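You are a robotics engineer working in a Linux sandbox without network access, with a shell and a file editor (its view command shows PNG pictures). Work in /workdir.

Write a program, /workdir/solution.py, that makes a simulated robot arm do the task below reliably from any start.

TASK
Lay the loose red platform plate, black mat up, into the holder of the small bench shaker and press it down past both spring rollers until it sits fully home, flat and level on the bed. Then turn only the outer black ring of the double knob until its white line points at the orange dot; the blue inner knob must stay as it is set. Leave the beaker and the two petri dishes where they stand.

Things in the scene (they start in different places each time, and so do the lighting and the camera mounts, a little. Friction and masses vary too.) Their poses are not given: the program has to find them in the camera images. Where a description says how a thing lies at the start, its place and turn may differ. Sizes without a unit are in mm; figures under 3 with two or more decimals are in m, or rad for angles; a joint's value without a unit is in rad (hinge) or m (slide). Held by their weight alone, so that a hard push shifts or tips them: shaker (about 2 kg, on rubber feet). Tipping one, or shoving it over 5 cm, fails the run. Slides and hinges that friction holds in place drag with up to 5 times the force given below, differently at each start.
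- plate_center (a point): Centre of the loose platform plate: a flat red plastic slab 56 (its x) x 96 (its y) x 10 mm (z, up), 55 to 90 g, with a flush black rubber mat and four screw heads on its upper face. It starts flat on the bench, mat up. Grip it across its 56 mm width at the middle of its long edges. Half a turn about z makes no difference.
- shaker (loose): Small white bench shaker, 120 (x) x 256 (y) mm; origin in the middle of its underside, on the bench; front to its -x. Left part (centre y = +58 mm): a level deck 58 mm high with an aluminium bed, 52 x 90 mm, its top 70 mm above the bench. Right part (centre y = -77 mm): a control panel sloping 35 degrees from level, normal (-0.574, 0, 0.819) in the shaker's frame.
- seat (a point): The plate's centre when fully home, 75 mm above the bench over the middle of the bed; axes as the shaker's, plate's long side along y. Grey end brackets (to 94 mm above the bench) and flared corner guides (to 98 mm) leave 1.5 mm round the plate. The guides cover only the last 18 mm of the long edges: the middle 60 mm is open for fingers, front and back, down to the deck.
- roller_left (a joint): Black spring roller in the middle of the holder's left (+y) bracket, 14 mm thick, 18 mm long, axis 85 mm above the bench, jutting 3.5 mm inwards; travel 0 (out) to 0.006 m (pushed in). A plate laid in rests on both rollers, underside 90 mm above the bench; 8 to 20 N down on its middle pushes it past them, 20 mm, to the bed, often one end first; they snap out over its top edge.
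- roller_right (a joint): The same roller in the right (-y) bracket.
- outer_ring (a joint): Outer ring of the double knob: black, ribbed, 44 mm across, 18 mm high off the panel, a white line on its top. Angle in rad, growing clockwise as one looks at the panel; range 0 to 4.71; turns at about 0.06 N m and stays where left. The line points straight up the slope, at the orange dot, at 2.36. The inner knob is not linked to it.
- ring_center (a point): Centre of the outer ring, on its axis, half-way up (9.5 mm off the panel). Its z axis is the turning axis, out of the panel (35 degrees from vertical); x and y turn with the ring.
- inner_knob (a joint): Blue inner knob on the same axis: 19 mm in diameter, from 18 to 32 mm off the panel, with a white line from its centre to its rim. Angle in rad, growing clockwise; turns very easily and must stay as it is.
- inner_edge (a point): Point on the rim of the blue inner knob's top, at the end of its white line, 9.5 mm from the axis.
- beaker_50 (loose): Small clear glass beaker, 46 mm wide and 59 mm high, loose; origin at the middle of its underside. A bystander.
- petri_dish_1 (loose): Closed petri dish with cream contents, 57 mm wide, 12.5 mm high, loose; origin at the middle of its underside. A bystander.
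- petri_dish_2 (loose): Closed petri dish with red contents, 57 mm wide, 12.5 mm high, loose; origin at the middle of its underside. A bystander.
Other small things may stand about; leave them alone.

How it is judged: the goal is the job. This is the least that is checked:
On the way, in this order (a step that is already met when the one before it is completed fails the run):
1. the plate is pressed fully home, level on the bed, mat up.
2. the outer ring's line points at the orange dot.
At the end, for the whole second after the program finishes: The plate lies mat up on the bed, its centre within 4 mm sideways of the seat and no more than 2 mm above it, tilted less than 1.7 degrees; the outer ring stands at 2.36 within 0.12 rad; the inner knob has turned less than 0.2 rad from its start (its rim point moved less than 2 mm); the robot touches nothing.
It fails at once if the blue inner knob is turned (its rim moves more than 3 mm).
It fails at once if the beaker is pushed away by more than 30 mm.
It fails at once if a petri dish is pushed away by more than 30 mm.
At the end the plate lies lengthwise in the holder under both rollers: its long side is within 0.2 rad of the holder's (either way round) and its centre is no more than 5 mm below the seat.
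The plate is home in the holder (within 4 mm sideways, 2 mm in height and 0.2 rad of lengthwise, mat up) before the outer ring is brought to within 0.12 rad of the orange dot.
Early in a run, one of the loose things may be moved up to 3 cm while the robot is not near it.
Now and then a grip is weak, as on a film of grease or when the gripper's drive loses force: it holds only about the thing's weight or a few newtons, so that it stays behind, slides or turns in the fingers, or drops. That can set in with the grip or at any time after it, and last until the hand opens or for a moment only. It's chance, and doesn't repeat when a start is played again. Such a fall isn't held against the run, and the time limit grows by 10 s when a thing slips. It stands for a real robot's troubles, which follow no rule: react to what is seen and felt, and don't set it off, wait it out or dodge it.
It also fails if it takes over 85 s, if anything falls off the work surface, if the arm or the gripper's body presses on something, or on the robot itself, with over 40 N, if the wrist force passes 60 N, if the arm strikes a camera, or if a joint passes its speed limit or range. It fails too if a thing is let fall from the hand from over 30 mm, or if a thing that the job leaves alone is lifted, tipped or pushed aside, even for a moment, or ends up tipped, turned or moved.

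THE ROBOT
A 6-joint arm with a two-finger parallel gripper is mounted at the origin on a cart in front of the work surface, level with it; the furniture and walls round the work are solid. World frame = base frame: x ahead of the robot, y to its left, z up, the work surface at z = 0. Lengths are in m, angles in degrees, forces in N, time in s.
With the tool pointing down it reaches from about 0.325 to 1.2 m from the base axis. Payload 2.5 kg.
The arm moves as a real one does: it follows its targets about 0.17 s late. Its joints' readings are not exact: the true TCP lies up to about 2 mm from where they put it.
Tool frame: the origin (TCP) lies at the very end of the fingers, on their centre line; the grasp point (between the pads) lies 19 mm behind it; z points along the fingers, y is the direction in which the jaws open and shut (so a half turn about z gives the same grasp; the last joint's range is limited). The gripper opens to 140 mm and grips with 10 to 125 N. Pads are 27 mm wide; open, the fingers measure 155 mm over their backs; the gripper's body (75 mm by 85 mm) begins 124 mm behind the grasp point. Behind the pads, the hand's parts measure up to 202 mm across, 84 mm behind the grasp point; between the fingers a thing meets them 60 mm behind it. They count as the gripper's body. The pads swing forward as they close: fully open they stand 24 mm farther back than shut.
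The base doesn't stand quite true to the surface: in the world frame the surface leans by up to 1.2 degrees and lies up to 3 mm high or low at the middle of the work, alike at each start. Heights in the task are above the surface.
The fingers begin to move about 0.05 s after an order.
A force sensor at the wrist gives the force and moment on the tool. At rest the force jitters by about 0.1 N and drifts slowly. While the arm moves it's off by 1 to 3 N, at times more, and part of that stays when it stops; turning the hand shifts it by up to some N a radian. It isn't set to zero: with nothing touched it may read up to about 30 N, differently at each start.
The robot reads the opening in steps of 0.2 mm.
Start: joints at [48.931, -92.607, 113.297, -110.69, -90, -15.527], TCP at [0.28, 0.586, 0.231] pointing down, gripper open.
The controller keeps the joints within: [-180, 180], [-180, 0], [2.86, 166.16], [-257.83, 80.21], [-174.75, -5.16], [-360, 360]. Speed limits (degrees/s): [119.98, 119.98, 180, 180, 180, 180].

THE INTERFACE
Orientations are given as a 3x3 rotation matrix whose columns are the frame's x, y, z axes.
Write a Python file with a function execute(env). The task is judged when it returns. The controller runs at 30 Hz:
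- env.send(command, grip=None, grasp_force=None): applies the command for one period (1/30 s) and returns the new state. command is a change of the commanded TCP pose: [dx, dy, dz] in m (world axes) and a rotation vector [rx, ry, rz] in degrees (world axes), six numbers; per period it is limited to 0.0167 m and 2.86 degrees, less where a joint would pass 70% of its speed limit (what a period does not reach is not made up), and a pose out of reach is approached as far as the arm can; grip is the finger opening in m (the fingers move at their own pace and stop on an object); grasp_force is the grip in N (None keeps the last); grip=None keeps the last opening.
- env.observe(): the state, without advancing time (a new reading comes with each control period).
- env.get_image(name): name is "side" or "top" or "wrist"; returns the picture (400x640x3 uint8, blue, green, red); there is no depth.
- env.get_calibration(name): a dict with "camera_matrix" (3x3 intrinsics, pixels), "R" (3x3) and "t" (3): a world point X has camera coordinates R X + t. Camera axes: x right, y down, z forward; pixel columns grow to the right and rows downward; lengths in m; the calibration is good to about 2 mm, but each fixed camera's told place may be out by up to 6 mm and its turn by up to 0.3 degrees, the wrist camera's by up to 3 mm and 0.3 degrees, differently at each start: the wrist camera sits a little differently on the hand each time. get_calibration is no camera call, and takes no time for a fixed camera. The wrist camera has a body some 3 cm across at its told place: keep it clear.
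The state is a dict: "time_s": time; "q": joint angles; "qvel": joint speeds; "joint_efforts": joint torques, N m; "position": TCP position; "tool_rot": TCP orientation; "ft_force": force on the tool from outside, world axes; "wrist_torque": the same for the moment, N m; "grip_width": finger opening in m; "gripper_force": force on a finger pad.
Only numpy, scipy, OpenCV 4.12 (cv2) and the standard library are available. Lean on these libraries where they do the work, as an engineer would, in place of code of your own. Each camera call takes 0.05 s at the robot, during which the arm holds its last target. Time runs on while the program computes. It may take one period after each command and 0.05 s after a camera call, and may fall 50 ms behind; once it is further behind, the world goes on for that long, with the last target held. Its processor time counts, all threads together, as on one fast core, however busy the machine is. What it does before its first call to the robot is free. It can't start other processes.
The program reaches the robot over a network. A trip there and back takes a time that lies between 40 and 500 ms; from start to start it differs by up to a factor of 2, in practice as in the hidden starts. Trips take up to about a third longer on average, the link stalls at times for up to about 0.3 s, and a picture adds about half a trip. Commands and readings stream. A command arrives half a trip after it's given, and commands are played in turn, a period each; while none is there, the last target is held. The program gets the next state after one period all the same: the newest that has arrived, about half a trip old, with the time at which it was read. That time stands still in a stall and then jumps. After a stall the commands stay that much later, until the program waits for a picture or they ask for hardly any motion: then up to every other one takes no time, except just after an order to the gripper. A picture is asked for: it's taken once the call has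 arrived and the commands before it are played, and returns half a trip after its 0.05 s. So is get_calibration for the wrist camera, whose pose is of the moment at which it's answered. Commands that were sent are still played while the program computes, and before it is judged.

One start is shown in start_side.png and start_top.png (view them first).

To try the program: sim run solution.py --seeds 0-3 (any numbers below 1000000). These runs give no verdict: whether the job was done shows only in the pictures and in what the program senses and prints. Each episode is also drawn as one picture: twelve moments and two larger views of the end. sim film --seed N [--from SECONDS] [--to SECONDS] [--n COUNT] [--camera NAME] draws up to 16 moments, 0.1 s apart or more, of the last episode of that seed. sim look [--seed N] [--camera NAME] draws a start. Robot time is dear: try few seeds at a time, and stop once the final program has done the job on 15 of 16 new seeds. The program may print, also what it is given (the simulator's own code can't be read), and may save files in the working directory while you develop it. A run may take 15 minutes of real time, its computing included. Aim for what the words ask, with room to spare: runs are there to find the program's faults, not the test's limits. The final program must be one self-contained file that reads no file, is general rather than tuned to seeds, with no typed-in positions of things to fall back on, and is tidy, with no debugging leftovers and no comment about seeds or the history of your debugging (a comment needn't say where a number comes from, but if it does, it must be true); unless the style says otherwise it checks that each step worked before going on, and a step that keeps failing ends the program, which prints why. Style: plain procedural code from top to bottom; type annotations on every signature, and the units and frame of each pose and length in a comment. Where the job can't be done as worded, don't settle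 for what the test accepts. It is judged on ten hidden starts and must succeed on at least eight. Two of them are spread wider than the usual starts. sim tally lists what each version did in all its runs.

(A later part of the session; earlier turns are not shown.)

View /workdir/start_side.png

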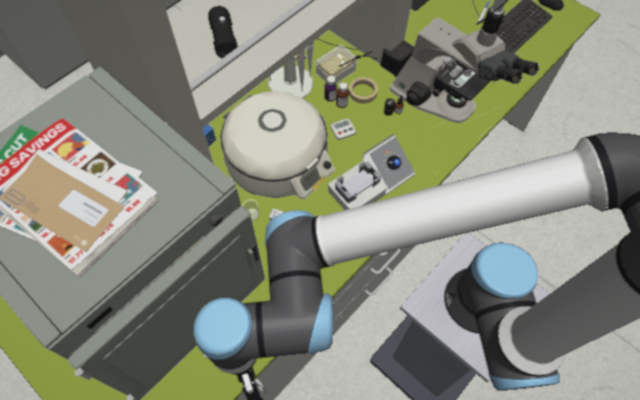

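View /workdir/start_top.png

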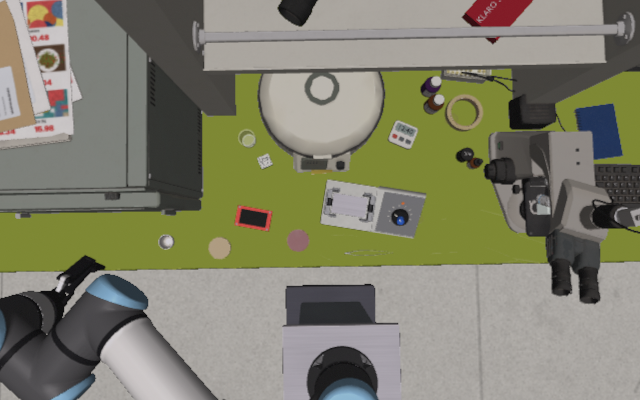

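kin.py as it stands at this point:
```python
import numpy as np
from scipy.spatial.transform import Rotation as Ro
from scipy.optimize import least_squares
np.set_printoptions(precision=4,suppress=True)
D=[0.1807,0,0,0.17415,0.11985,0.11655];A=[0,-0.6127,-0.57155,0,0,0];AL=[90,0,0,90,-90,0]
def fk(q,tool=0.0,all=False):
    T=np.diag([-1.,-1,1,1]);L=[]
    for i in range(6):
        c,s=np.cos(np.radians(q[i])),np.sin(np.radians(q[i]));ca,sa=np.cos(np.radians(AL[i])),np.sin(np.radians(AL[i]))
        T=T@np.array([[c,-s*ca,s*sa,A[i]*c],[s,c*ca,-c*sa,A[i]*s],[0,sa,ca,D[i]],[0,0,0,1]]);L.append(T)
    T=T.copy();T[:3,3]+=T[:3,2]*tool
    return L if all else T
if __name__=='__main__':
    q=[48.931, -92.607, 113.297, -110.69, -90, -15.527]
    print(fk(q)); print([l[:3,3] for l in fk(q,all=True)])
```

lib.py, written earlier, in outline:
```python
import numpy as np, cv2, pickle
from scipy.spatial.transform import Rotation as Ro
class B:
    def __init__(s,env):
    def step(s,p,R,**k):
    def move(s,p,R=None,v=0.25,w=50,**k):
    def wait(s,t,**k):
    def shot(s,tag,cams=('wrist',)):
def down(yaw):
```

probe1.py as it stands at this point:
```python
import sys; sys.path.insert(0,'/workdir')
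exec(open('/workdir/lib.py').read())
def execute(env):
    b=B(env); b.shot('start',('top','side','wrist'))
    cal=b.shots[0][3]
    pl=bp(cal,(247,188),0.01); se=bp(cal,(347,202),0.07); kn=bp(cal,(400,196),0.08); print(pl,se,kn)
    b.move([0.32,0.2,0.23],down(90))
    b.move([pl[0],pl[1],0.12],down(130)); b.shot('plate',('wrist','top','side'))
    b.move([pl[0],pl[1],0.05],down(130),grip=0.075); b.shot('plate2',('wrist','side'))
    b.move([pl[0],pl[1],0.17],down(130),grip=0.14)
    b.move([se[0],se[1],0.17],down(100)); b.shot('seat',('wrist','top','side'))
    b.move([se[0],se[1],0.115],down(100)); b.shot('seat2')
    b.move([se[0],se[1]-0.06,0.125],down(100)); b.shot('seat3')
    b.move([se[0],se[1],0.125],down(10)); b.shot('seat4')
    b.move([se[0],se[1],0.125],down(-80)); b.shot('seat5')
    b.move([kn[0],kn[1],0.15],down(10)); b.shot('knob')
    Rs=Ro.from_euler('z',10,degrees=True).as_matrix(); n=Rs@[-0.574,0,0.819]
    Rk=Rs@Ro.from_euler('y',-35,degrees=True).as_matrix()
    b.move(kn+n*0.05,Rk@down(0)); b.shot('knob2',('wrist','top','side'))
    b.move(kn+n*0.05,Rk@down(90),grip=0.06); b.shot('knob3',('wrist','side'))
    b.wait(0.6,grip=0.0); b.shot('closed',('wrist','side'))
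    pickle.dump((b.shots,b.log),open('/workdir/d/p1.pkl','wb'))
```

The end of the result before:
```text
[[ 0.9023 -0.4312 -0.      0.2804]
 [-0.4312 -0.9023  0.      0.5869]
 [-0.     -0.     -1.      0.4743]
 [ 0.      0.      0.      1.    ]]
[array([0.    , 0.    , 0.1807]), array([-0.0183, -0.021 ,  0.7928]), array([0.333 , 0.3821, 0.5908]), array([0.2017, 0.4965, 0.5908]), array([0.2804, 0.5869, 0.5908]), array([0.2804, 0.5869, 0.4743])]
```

```bash
cd /workdir; cat >> kin.py <<'E'
M=np.array([[0,1,0],[-1,0,0],[0,0,1.]])
def tcp(q):
    T=fk(q,0.2431);return T[:3,3]-[0,0.0005,0],T[:3,:3]@M
def ik(p,R,q0=(0,-90,130,-130,-90,0)):
    f=lambda q:np.r_[tcp(q)[0]-p,0.3*Ro.from_matrix(tcp(q)[1]@R.T).as_rotvec()]
    return least_squares(f,q0).x
E
python3 -c "
from kin import *
from lib import down
print(tcp([48.931, -92.607, 113.297, -110.69, -90, -15.527]))
for x,y in((0.40,-0.12),(0.42,-0.25),(0.46,-0.12),(0.38,-0.08)):
 for yaw in(-15,0,15):
  for h in (0.0,0.08):
   Rk=Ro.from_euler('z',yaw,degrees=True).as_matrix()@Ro.from_euler('y',-35,degrees=True).as_matrix()
   q=ik(np.array([x,y,0.06])+h*Rk[:,2],Rk@down(0)); L=fk(q,all=True);print(x,y,yaw,h,q.round(0),L[2][:3,3].round(2),L[3][:3,3].round(2),L[4][:3,3].round(2))
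"
```

```text
(array([0.2804, 0.5864, 0.2312]), array([[ 0.4312,  0.9023, -0.    ],
       [ 0.9023, -0.4312,  0.    ],
       [ 0.    , -0.    , -1.    ]]))
0.4 -0.12 -15 0.0 [ -74. -153.  168. -125.  -61.  -53.] [ 0.   -0.01  0.31] [0.17 0.04 0.31] [ 0.2  -0.07  0.35]
0.4 -0.12 -15 0.08 [-109. -184.  153.  -56.  -56.  -95.] [0.04 0.11 0.43] [0.2  0.06 0.43] [ 0.16 -0.06  0.42]
0.4 -0.12 0 0.0 [ -82. -148.  165. -112.  -55.  -80.] [ 0.   -0.03  0.34] [ 0.18 -0.    0.34] [ 0.19 -0.12  0.35]
0.4 -0.12 0 0.08 [-105. -168.  154.  -66.  -56. -108.] [0.01 0.04 0.44] [ 0.18 -0.01  0.44] [ 0.15 -0.12  0.42]
0.4 -0.12 15 0.0 [ -82. -135.  161. -111.  -55.  -98.] [ 0.01 -0.08  0.36] [ 0.18 -0.05  0.36] [ 0.2  -0.17  0.35]
0.4 -0.12 15 0.08 [ -96. -147.  154.  -82.  -58. -115.] [-0.01 -0.05  0.45] [ 0.17 -0.07  0.45] [ 0.16 -0.18  0.42]
0.42 -0.25 -15 0.0 [ -78. -339.  198.   34.  -59.  -58.] [ 0.03 -0.12  0.32] [ 0.2  -0.08  0.32] [ 0.22 -0.2   0.35]
0.42 -0.25 -15 0.08 [ -89. -141.  158. -118.  -56.  -71.] [ 0.   -0.07  0.4 ] [ 0.17 -0.07  0.4 ] [ 0.18 -0.18  0.42]
0.42 -0.25 0 0.0 [ -81. -114.  158. -140.  -55.  -80.] [ 0.02 -0.16  0.34] [ 0.2  -0.13  0.34] [ 0.21 -0.25  0.35]
0.42 -0.25 0 0.08 [ -91. -131.  154. -112.  -55.  -92.] [-0.   -0.13  0.42] [ 0.17 -0.13  0.42] [ 0.17 -0.25  0.42]
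0.42 -0.25 15 0.0 [ -82.   27.  207. -320.  -55.  -98.] [ 0.03 -0.21  0.36] [ 0.2  -0.18  0.36] [ 0.22 -0.3   0.35]
0.42 -0.25 15 0.08 [ -90. -120.  148. -108.  -56. -108.] [ 0.   -0.2   0.44] [ 0.18 -0.2   0.44] [ 0.18 -0.31  0.42]
0.46 -0.12 -15 0.0 [ -55. -117.  166. -167.  -69.  -34.] [ 0.06 -0.08  0.3 ] [0.2  0.02 0.3 ] [ 0.26 -0.07  0.35]
0.46 -0.12 -15 0.08 [ -65. -150.  162. -126.  -64.  -45.] [ 0.01 -0.03  0.37] [0.17 0.05 0.37] [ 0.22 -0.05  0.42]
0.46 -0.12 0 0.0 [ -64. -121.  164. -150.  -59.  -59.] [ 0.05 -0.09  0.32] [ 0.2  -0.02  0.32] [ 0.25 -0.12  0.35]
0.46 -0.12 0 0.08 [ -76. -147.  158. -111.  -56.  -74.] [ 0.01 -0.05  0.4 ] [ 0.18 -0.    0.4 ] [ 0.21 -0.12  0.42]
0.46 -0.12 15 0.0 [ -67. -118.  159. -137.  -55.  -81.] [ 0.05 -0.13  0.34] [ 0.21 -0.06  0.34] [ 0.26 -0.17  0.35]
0.46 -0.12 15 0.08 [ -78. -135.  154. -107.  -55.  -94.] [ 0.02 -0.1   0.42] [ 0.19 -0.07  0.42] [ 0.22 -0.18  0.42]
0.38 -0.08 -15 0.0 [ -81. -181.  166.  -91.  -58.  -61.] [-0.01  0.06  0.32] [0.16 0.09 0.32] [ 0.18 -0.03  0.35]
0.38 -0.08 -15 0.08 [ -95. -185.  154.  -66.  -59.  -78.] [0.01 0.12 0.42] [0.18 0.1  0.42] [ 0.17 -0.02  0.43]
0.38 -0.08 0 0.0 [ -90. -172.  163.  -81.  -55.  -90.] [0.   0.04 0.36] [0.17 0.04 0.36] [ 0.17 -0.08  0.35]
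0.38 -0.08 0 0.08 [-123. -179.  150.  -40.  -63. -128.] [0.06 0.09 0.47] [ 0.21 -0.    0.47] [ 0.15 -0.09  0.43]
0.38 -0.08 15 0.0 [ -87. -152.  162.  -91.  -56. -105.] [ 0.   -0.02  0.37] [ 0.18 -0.01  0.37] [ 0.18 -0.13  0.35]
0.38 -0.08 15 0.08 [-108. -161.  153.  -60.  -61. -128.] [0.   0.02 0.46] [ 0.17 -0.04  0.46] [ 0.14 -0.14  0.42]
```

```bash
cd /workdir; sim run probe1.py --seeds 1; cat > sheet.py <<'E'
import sys,pickle,cv2,numpy as np
sh,_=pickle.load(open(sys.argv[1],'rb'))
ims=[]
for t,c,im,cal,st in sh:
    if c in sys.argv[2].split(','):
        im=im.copy();cv2.putText(im,t,(5,20),0,0.6,(0,255,255),2);ims.append(im)
while len(ims)%3: ims.append(ims[0]*0)
cv2.imwrite(sys.argv[3],np.vstack([np.hstack(ims[i:i+3]) for i in range(0,len(ims),3)]))
E
python3 sheet.py d/p1.pkl wrist m0.png;python3 sheet.py d/p1.pkl top,side m1.png
```

View /workdir/m0.png

View /workdir/m1.png

```text
seed 1: ran (34.87 s, 0.05 s of it while the program computed)
  peaks (forces smoothed over 0.04 s; joint_speed as a share of its limit): {'wrist_N': 2.06, 'joint_speed': 0.45}
  printed:
    start 1.38 [ 0. -0.  0.] [  48.9293  -92.6088  113.2975 -110.6907  -90.0006  -15.5258] [ 1.1631 -7.093  -3.2524] 0.13991900000000002
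    [0.4912 0.2523 0.01  ] [ 0.4487 -0.0122  0.07  ] [ 0.4616 -0.1477  0.08  ]
    plate 6.36 [0. 0. 0.] [   8.8169  -97.1411  129.8814 -122.7416  -89.9999 -121.1842] [ 1.6752 -5.6915 -3.2073] 0.13991900000000002
    plate2 7.97 [ 0. -0.  0.] [   8.8163  -91.7936  133.9548 -132.1646  -90.0012 -121.1855] [ 1.6717 -5.732  -3.1998] 0.075112
    seat 11.73 [-0.  0.  0.] [ -24.3699 -112.4805  134.8154 -112.3347  -89.9996 -124.3695] [ 1.8061 -6.3901 -3.362 ] 0.13991900000000002
    seat2 13.0 [-0.  0.  0.] [ -24.3682 -109.1663  139.0621 -119.8947  -89.9998 -124.3702] [ 1.6625 -6.3747 -3.046 ] 0.13991900000000002
    seat3 14.32 [ 0. -0. -0.] [ -31.6569 -109.1077  137.877  -118.7699  -90.0001 -131.6563] [ 1.6232 -6.3219 -3.4072] 0.13991900000000002
    seat4 17.96 [-0. -0.  0.] [ -24.3719 -109.8551  138.3186 -118.4629  -90.0016  -34.3676] [-0.0285 -7.3319 -3.4669] 0.13991900000000002
    seat5 21.63 [-0. -0.  0.] [ -24.3718 -109.8558  138.3192 -118.4628  -89.9993   55.6291] [-0.8321 -5.6989 -3.1798] 0.13991900000000002
    knob 25.31 [0. 0. 0.] [ -38.7871 -106.8223  133.6103 -116.7867  -90.0008  -48.7865] [ 0.092  -7.315  -3.1889] 0.13991900000000002
    knob2 27.77 [ 0. -0.  0.] [ -75.2207 -130.4605  155.1133 -117.9949  -55.1399  -84.1739] [-0.5546 -7.4    -3.7086] 0.13991900000000002
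    knob3 31.65 [-0.  0.  0.] [ -75.2211 -130.4601  155.116  -117.9943  -55.1399 -174.1743] [ 0.8979 -6.4493 -2.5822] 0.059998
    closed 33.46 [-0. -0.  0.] [ -75.2225 -130.4583  155.1157 -117.9958  -55.1402 -174.1735] [ 0.8873 -6.568  -2.6917] 0.0
seed 1 drawn, picture: /workdir/pics/film_2_1.png
1 run
```

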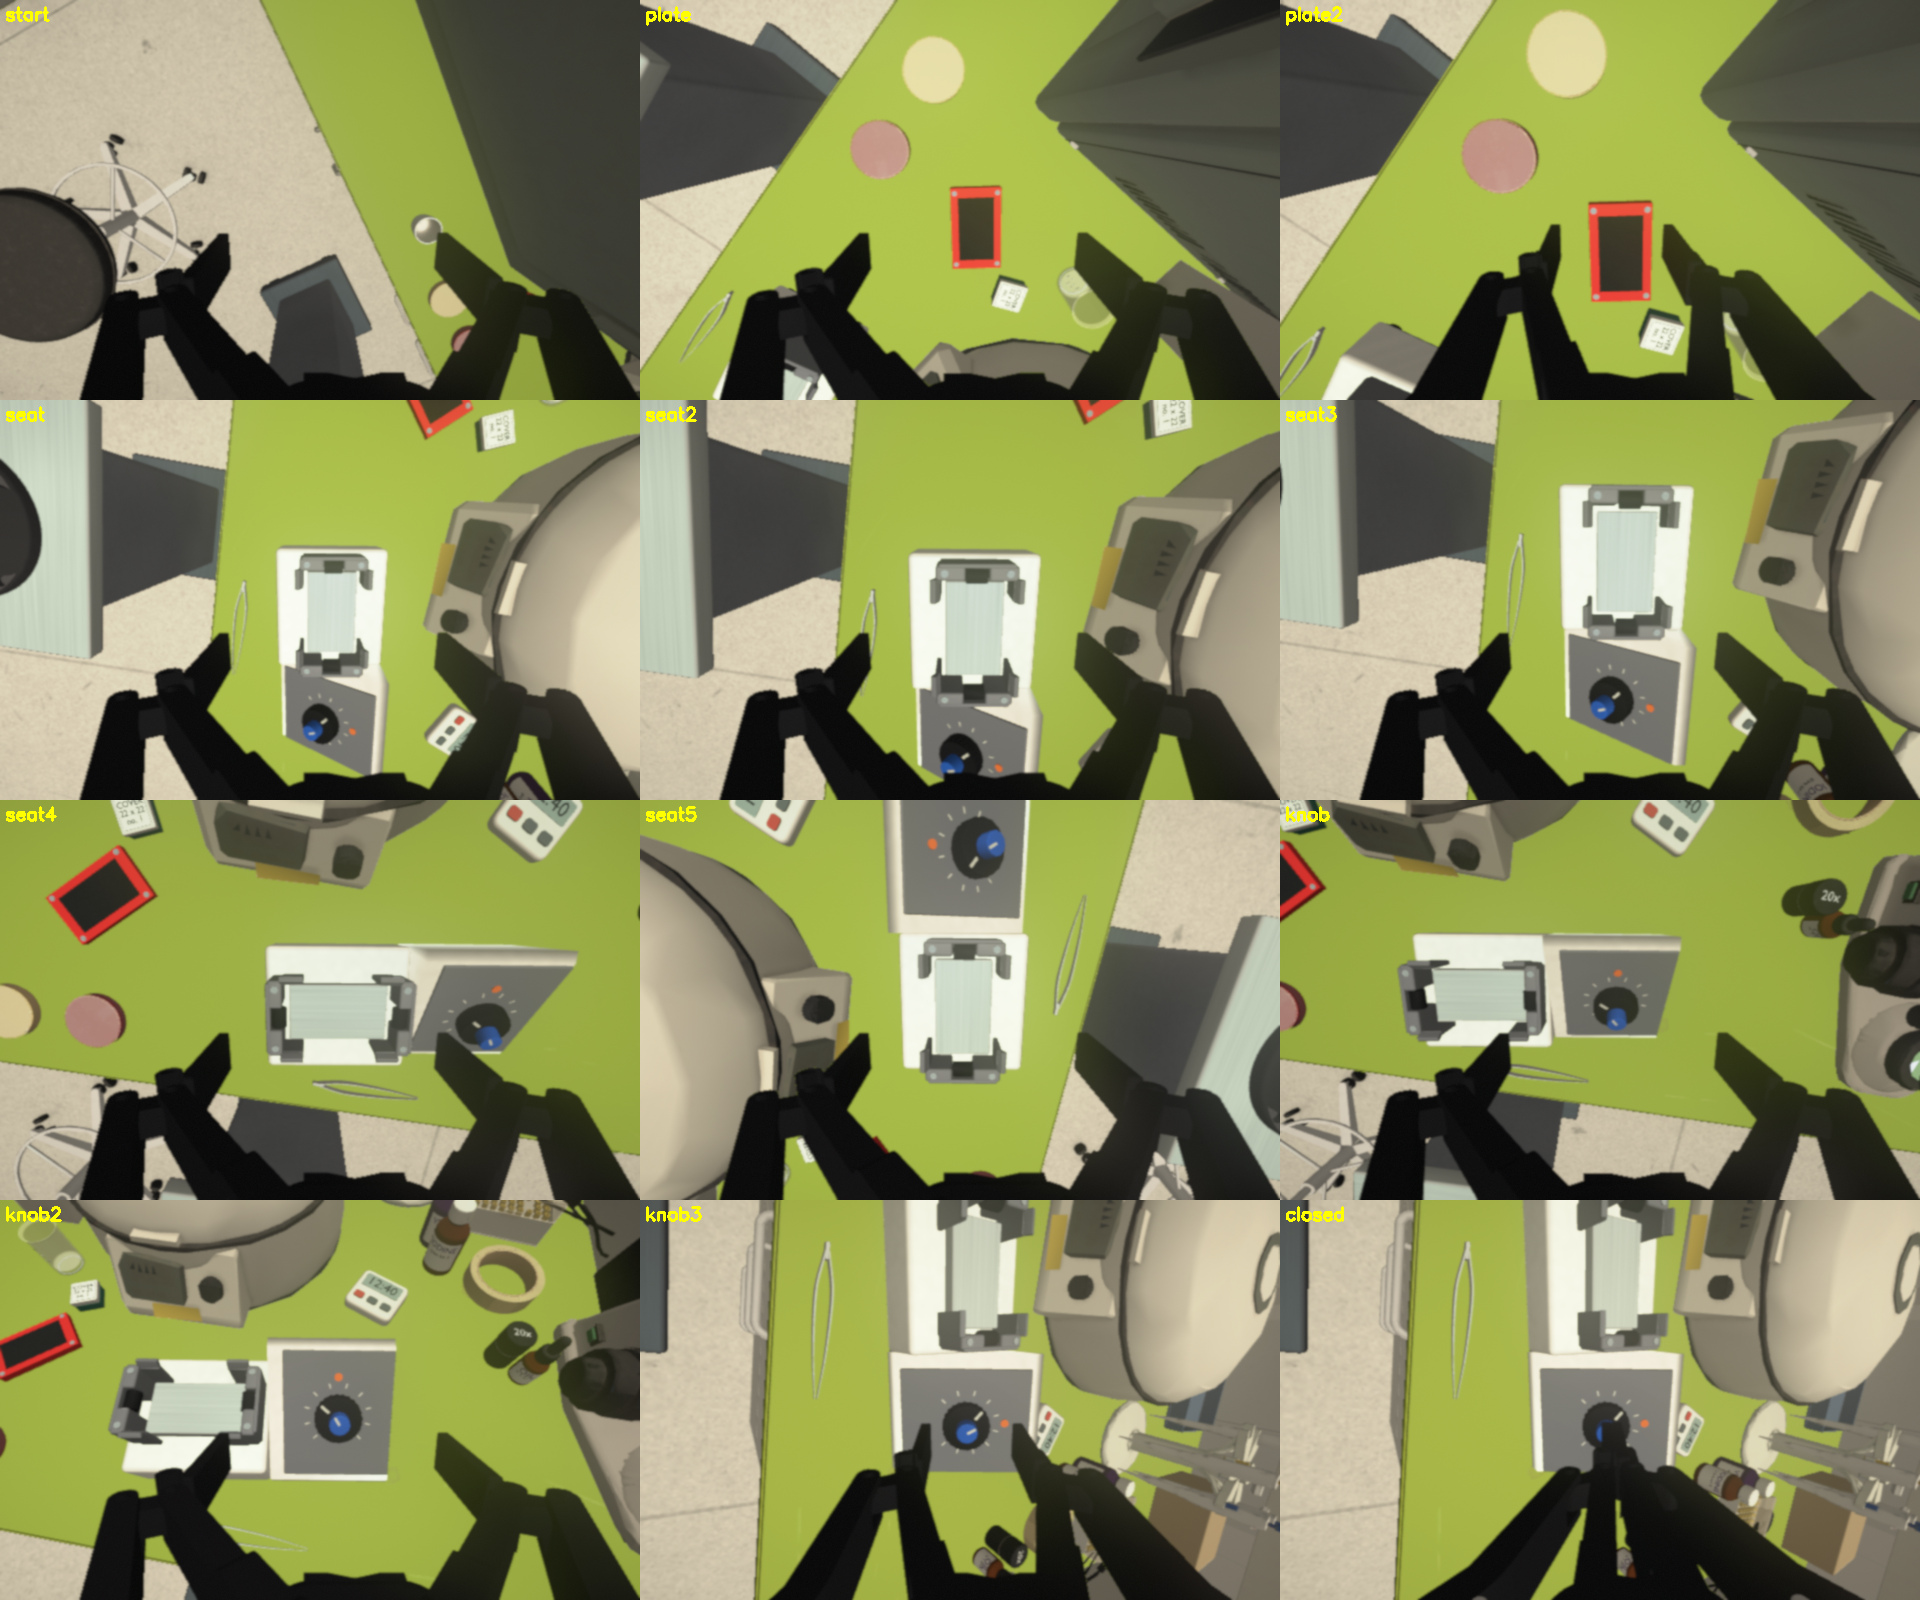

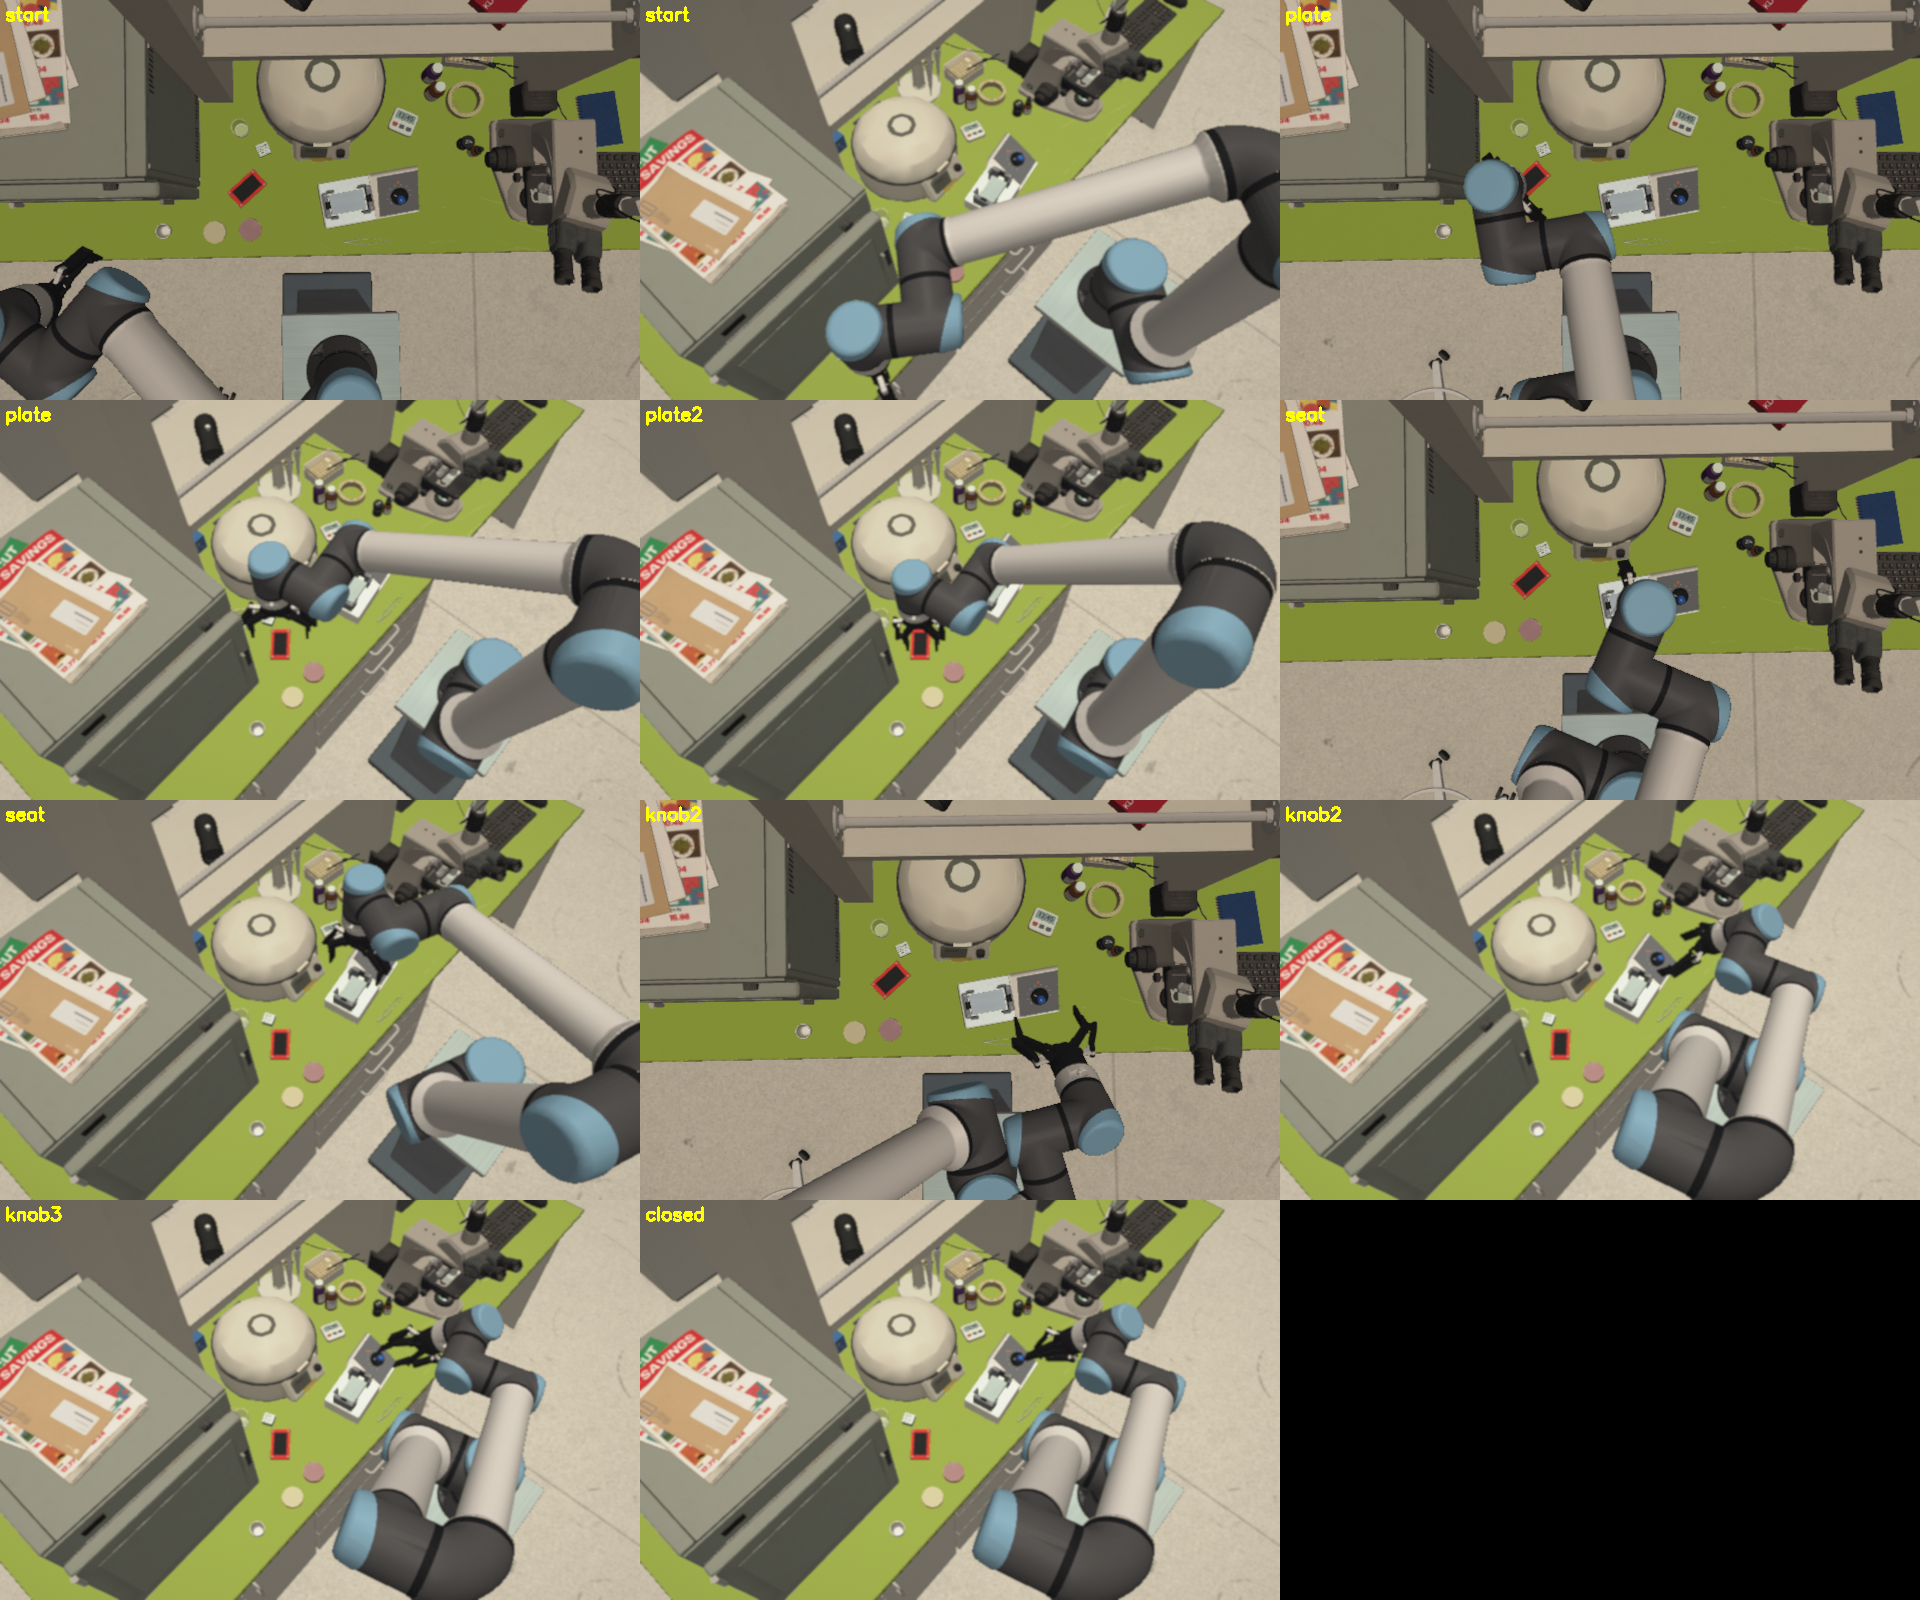

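```bash
cd /workdir; python3 -c "
import pickle,cv2,numpy as np
from scipy.spatial.transform import Rotation as Ro
np.set_printoptions(precision=5,suppress=True)
sh,_=pickle.load(open('d/p1.pkl','rb'))
W={t:(im,cal,st) for t,c,im,cal,st in sh if c=='wrist'}
def z(t,x,y,w=160,h=200,f=4): return cv2.resize(W[t][0][y:y+h,x:x+w],None,fx=f,fy=f,interpolation=cv2.INTER_CUBIC)
cv2.imwrite('z.png',np.vstack([np.hstack([z('seat2',255,135),z('seat3',265,70),z('seat5',245,110)]),np.hstack([z('seat4',260,110),z('knob2',255,110),z('plate2',260,150)])]))
for t,(im,cal,st) in W.items():
  R=cal['R'];Rt=st['tool_rot'];print(t,Rt.T@(-R.T@cal['t']-st['position']),Ro.from_matrix(Rt.T@R.T).as_rotvec(degrees=True))
print(cal)
"
```

View /workdir/z.png

```text
start [ 0.08214 -0.01242 -0.22364] [-11.17199 -11.2814   89.50044]
plate [ 0.08214 -0.0124  -0.22368] [-11.17554 -11.27807  89.50212]
plate2 [ 0.08215 -0.01241 -0.22365] [-11.17092 -11.27797  89.50338]
seat [ 0.08212 -0.01239 -0.22367] [-11.17303 -11.27999  89.50289]
seat2 [ 0.08211 -0.01239 -0.22366] [-11.17249 -11.2798   89.50501]
seat3 [ 0.08214 -0.01241 -0.22366] [-11.17095 -11.27947  89.50241]
seat4 [ 0.08214 -0.01243 -0.22366] [-11.17001 -11.27861  89.49844]
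seat5 [ 0.08212 -0.01241 -0.22366] [-11.17089 -11.27876  89.50196]
knob [ 0.08213 -0.0124  -0.22366] [-11.17086 -11.27798  89.50266]
knob2 [ 0.08213 -0.01238 -0.22367] [-11.17337 -11.27672  89.50585]
knob3 [ 0.08213 -0.01241 -0.22365] [-11.16959 -11.27824  89.50422]
closed [ 0.08214 -0.01241 -0.22364] [-11.16919 -11.27937  89.50517]
{'camera_matrix': array([[312.80433,   0.     , 315.71893],
       [  0.     , 312.80433, 203.50592],
       [  0.     ,   0.     ,   1.     ]]), 'R': array([[ 0.80743,  0.142  ,  0.57263],
       [ 0.0287 , -0.97891,  0.20228],
       [ 0.58927, -0.14689, -0.79447]]), 't': array([-0.38474, -0.16204,  0.05533])}
```

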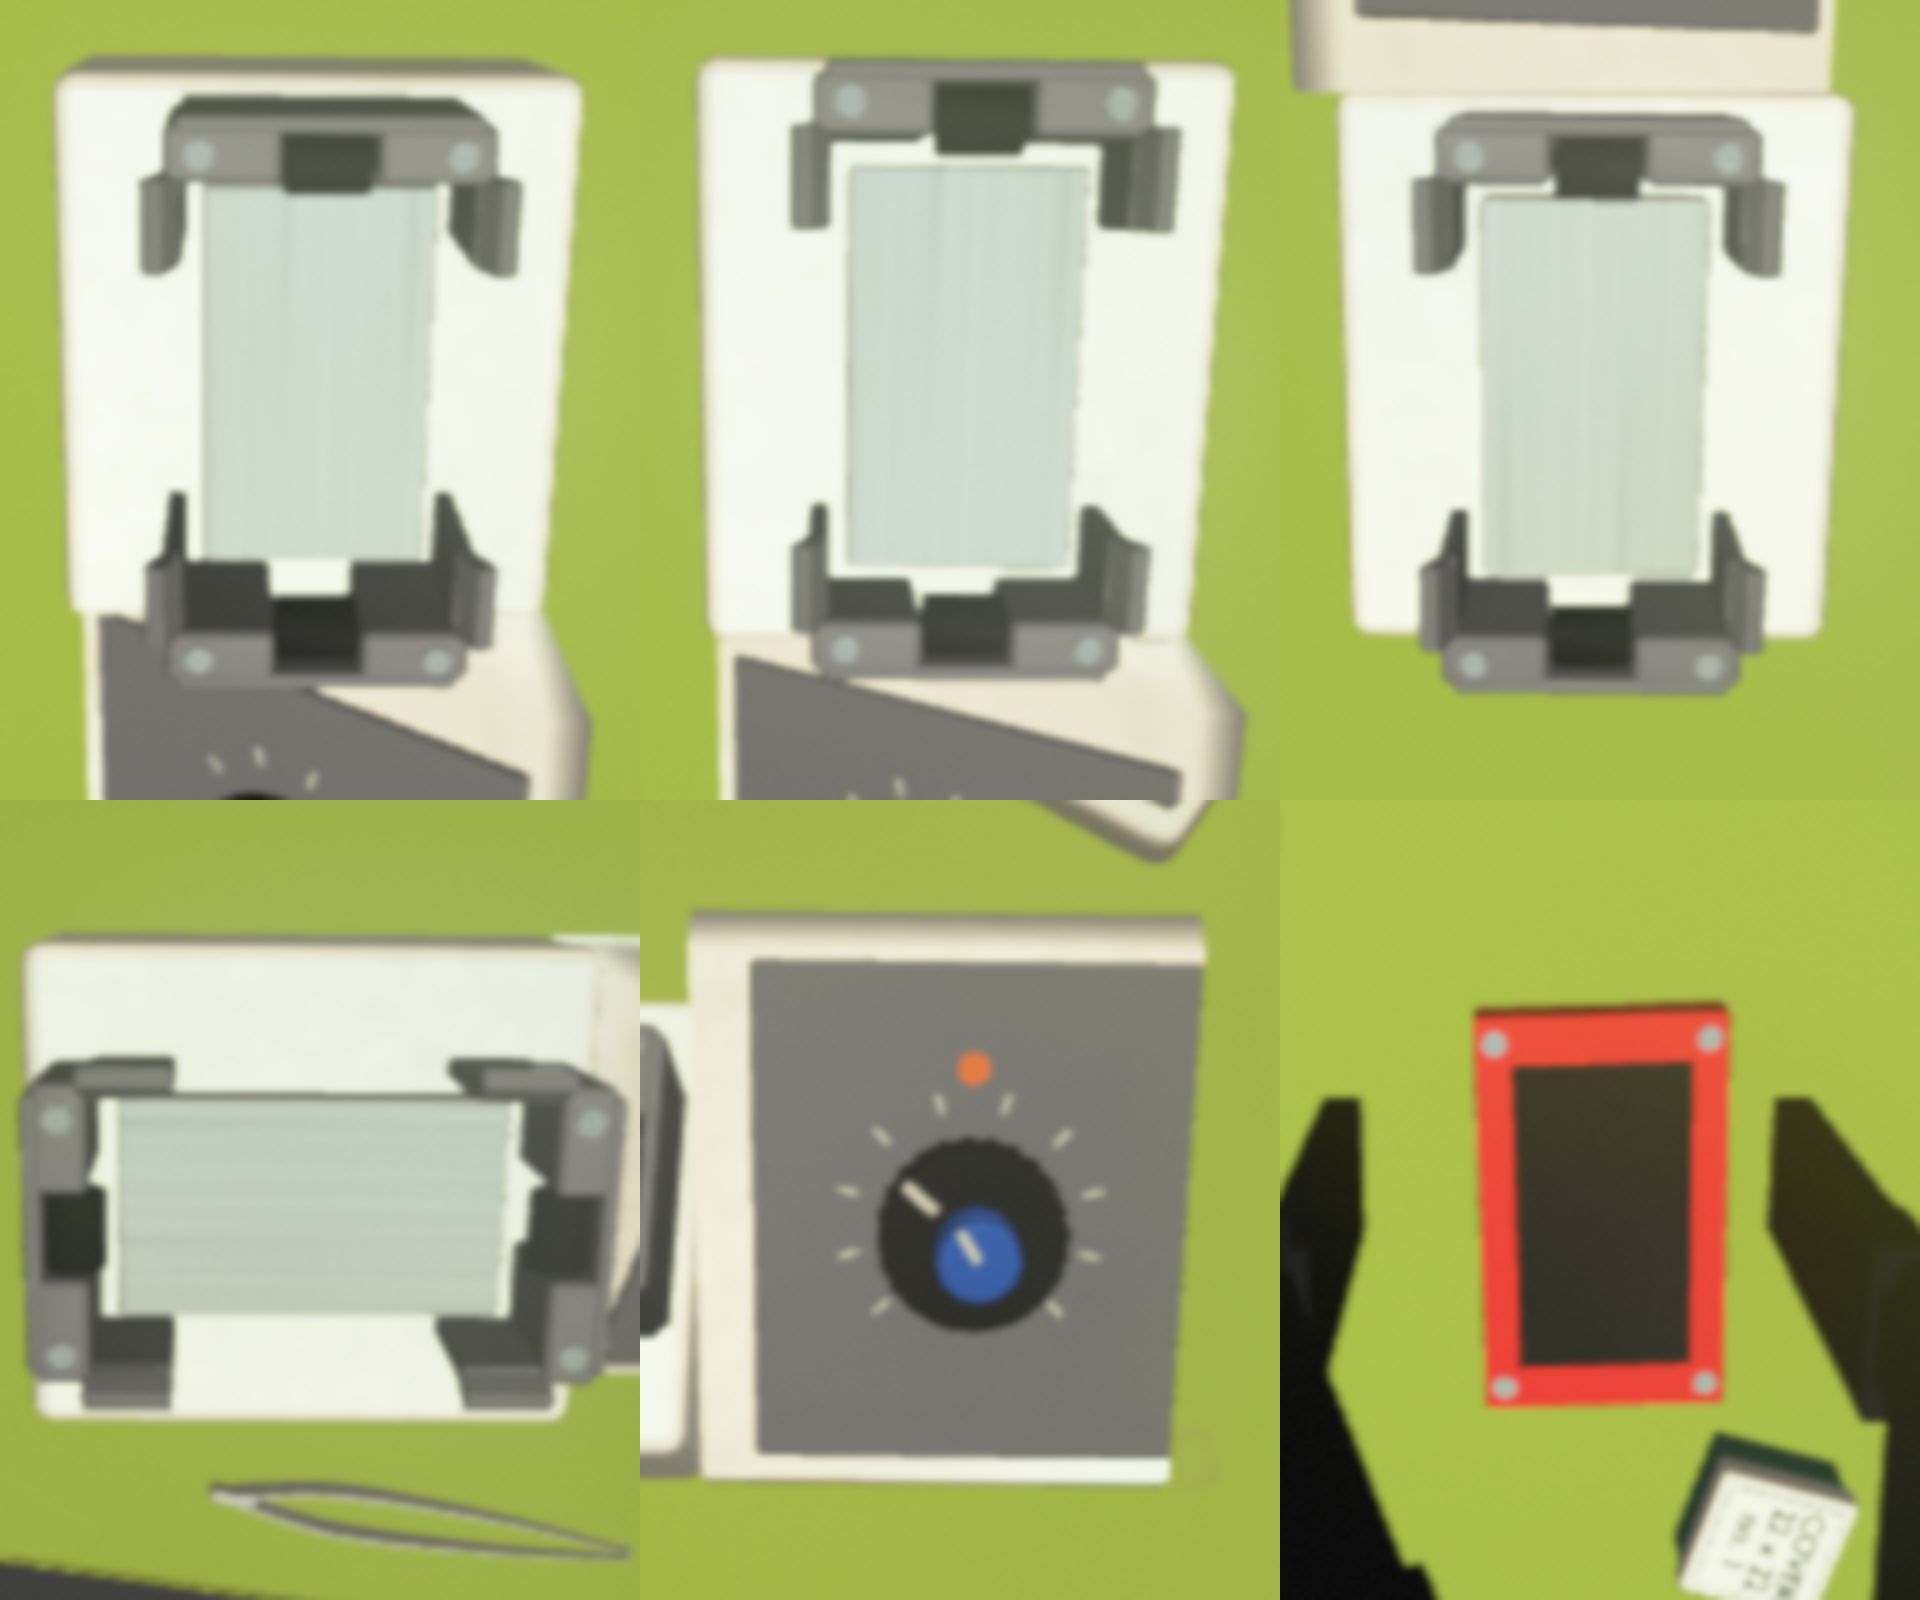

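```bash
cd /workdir; cat > ba.py <<'E'
import pickle,cv2,numpy as np
from lib import *
from scipy.optimize import least_squares
sh,_=pickle.load(open('d/p1.pkl','rb'))
W={t:(im,cal,st) for t,c,im,cal,st in sh if c=='wrist'}
org={'seat2':(255,135,0,0),'seat3':(265,70,640,0),'seat5':(245,110,1280,0),'seat4':(260,110,0,800),'knob2':(255,110,640,800),'plate2':(260,150,1280,800)}
def U(t,x,y):
    o=org[t];return np.array([o[0]+(x-o[2]+.5)/4-.5,o[1]+(y-o[3]+.5)/4-.5])
cal=W['seat2'][1];K=cal['camera_matrix']
P={}
for i,c in enumerate([(198,156),(465,158),(437,662),(199,661)]): P['h%d'%i]=bp(cal,U('seat2',*c),0.094)
for i,c in enumerate([(1494,1044),(1710,1039),(1705,1383),(1505,1388)]): P['p%d'%i]=bp(W['plate2'][1],U('plate2',*c),0.01)
def proj(cal,X):
    x=K@(cal['R']@X+cal['t']);return x[:2]/x[2]
def tri(obs):
    A=[]
    for t,uv in obs:
        c=W[t][1];M=K@np.c_[c['R'],c['t']];A+=[uv[0]*M[2]-M[0],uv[1]*M[2]-M[1]]
    v=np.linalg.svd(A)[2][-1];return v[:3]/v[3]
P['dot']=tri([('knob2',U('knob2',974,1069)),('seat5',(292.5,44)),('seat3',(370,308))])
P['blue']=tri([('knob2',U('knob2',979,1260)),('seat5',(351,44)),('seat3',(321,309))])
print(P)
def blob(im,uv,kind,r):
    f=im.astype(np.float32)
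    g={'h':f[...,1],'p':f[...,1]-0.5*f[...,2],'d':f[...,2]-f[...,0],'b':f[...,0]-f[...,2]}[kind]
    if kind=='p': g=f[...,0]
    L=cv2.GaussianBlur(g,(0,0),r*0.6)-cv2.GaussianBlur(g,(0,0),r*1.0)
    x,y=np.round(uv).astype(int);s=5
    if not(12<x<628 and 12<y<388): return None
    w=L[y-s:y+s+1,x-s:x+s+1];j,i=np.unravel_index(w.argmax(),w.shape)
    if min(i,j)==0 or max(i,j)==2*s: return None
    x+=i-s;y+=j-s
    dx=(L[y,x-1]-L[y,x+1])/2/(L[y,x-1]+L[y,x+1]-2*L[y,x]);dy=(L[y-1,x]-L[y+1,x])/2/(L[y-1,x]+L[y+1,x]-2*L[y,x])
    return np.array([x+dx,y+dy]),L[y,x]
obs=[]
for t,(im,cal,st) in W.items():
    if t=='start':continue
    for n,X in P.items():
        if n=='blue':continue
        r=blob(im,proj(cal,X),n[0],3.5 if n[0]=='d' else 2.2)
        if r and r[1]>3: obs.append((t,n,r[0]))
names=[n for n in P if n!='blue']
st=W['seat2'][2];cal=W['seat2'][1]
Rc0=st['tool_rot'].T@cal['R'].T;pc0=st['tool_rot'].T@(-cal['R'].T@cal['t']-st['position'])
def res(x,intr):
    Rc=Rc0@Ro.from_rotvec(x[3:6]).as_matrix();pc=pc0+x[:3];o=[]
    for t,n,uv in obs:
        s=W[t][2];X=x[10:].reshape(-1,3)[names.index(n)]
        c=Rc.T@(s['tool_rot'].T@(X-s['position'])-pc);u=c[:2]/c[2];u=u*(1+x[9]*(u@u))
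        o+=list(u*K[0,0]*(1+x[6])+K[:2,2]+x[7:9]-uv)
    return np.r_[o,x[:3]/0.003*.3,x[3:6]/0.005*.3,x[6:10]*(np.array([1,.01,.01,1]) if intr else 1e4)]
for intr in(0,1):
    r=least_squares(res,np.r_[np.zeros(10),np.ravel([P[n] for n in names])],args=(intr,),loss='soft_l1',f_scale=.3,x_scale='jac')
    x=r.x;print(x[:3]*1e3,np.degrees(x[3:6]),x[6:10],'med',np.median(abs(r.fun)))
    Q=dict(zip(names,x[10:].reshape(-1,3)))
    for k in 'hp':
        print([Q[k+str(i)]*1e3 for i in range(4)],[round(np.linalg.norm(Q[k+str(i)]-Q[k+str((i+1)%4)])*1e3,2) for i in range(4)])
    print(Q['dot'])
    if not intr: pickle.dump((x,Q,Rc0,pc0),open('d/ba.pkl','wb'))
    if not intr:
      for t in W: print(t,' '.join('%s(%.1f,%.1f)'%(n,*r.fun[2*i:2*i+2]) for i,(tt,n,uv) in enumerate(obs) if tt==t))
E
python3 ba.py
```

```text
{'h0': array([0.4195, 0.0274, 0.094 ]), 'h1': array([0.4714, 0.0361, 0.094 ]), 'h2': array([ 0.4894, -0.0737,  0.094 ]), 'h3': array([ 0.4381, -0.0825,  0.094 ]), 'p0': array([0.4742, 0.2491, 0.01  ]), 'p1': array([0.5097, 0.2803, 0.01  ]), 'p2': array([0.5652, 0.2175, 0.01  ]), 'p3': array([0.5301, 0.1863, 0.01  ]), 'dot': array([ 0.5016, -0.1486,  0.0861]), 'blue': array([ 0.4564, -0.1568,  0.0859])}
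[ 2.6723  1.3725 -1.992 ] [ 0.0063 -0.0504  0.1407] [-0. -0.  0. -0.] med 0.08655826457483329
[array([420.192 ,  31.7155,  99.7175]), array([471.8677,  39.7696,  96.105 ]), array([489.7977, -70.7777,  95.3675]), array([438.2522, -79.6249,  95.7617])] [np.float64(52.42), np.float64(111.99), np.float64(52.3), np.float64(112.86)]
[array([473.2224, 252.1504,  12.8745]), array([509.0594, 283.0721,  10.8857]), array([563.6336, 220.4795,  12.8904]), array([528.6295, 189.4016,  12.79  ])] [np.float64(47.38), np.float64(83.07), np.float64(46.81), np.float64(83.71)]
[ 0.503  -0.1501  0.0849]
start 
plate p0(-0.1,-0.0) p1(0.0,-0.0) p2(-0.1,0.1) p3(0.0,0.0)
plate2 p0(0.1,0.0) p1(-0.0,0.0) p2(0.1,-0.0) p3(0.1,0.0)
seat h0(-0.1,-0.4) h1(0.1,-1.1) h2(0.1,0.3) h3(0.0,0.3) p3(-0.2,0.1) dot(0.1,0.1)
seat2 h0(-0.1,0.2) h1(-0.2,-0.1) h2(0.0,-0.2) h3(-0.1,-0.0) p3(-0.0,0.0) dot(0.1,0.0)
seat3 h0(0.2,0.0) h1(-0.1,1.0) h2(-0.2,0.1) h3(-0.0,0.5) dot(0.2,0.0)
seat4 dot(0.6,0.2)
seat5 h3(-7.0,10.0) dot(0.2,0.0)
knob h2(0.1,0.1) dot(0.8,-0.1)
knob2 h1(-0.0,-0.3) h2(0.6,-0.1) h3(-0.1,0.0) p2(-0.0,0.0) p3(-0.1,-0.1) dot(-0.1,-0.0)
knob3 h2(0.0,-0.5) h3(-0.1,0.0) dot(-0.1,-0.8)
closed h2(0.0,-0.5) h3(-0.1,0.0) dot(-0.1,-0.8)
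[0.978  1.4529 0.9461] [-0.0529  0.0566  0.0458] [-0.0118  0.6906  1.5158 -0.0055] med 0.0828339498209516
[array([420.116 ,  31.6329,  99.086 ]), array([471.6913,  39.8594,  96.3379]), array([489.9009, -70.6204,  95.2027]), array([438.3118, -79.6171,  95.557 ])] [np.float64(52.3), np.float64(111.98), np.float64(52.37), np.float64(112.78)]
[array([472.2981, 253.2973,  17.7574]), array([507.9053, 283.6474,  14.3229]), array([562.937 , 221.2999,  14.5739]), array([528.1489, 190.1151,  14.095 ])] [np.float64(46.91), np.float64(83.16), np.float64(46.72), np.float64(84.41)]
[ 0.5033 -0.15    0.085 ]
```

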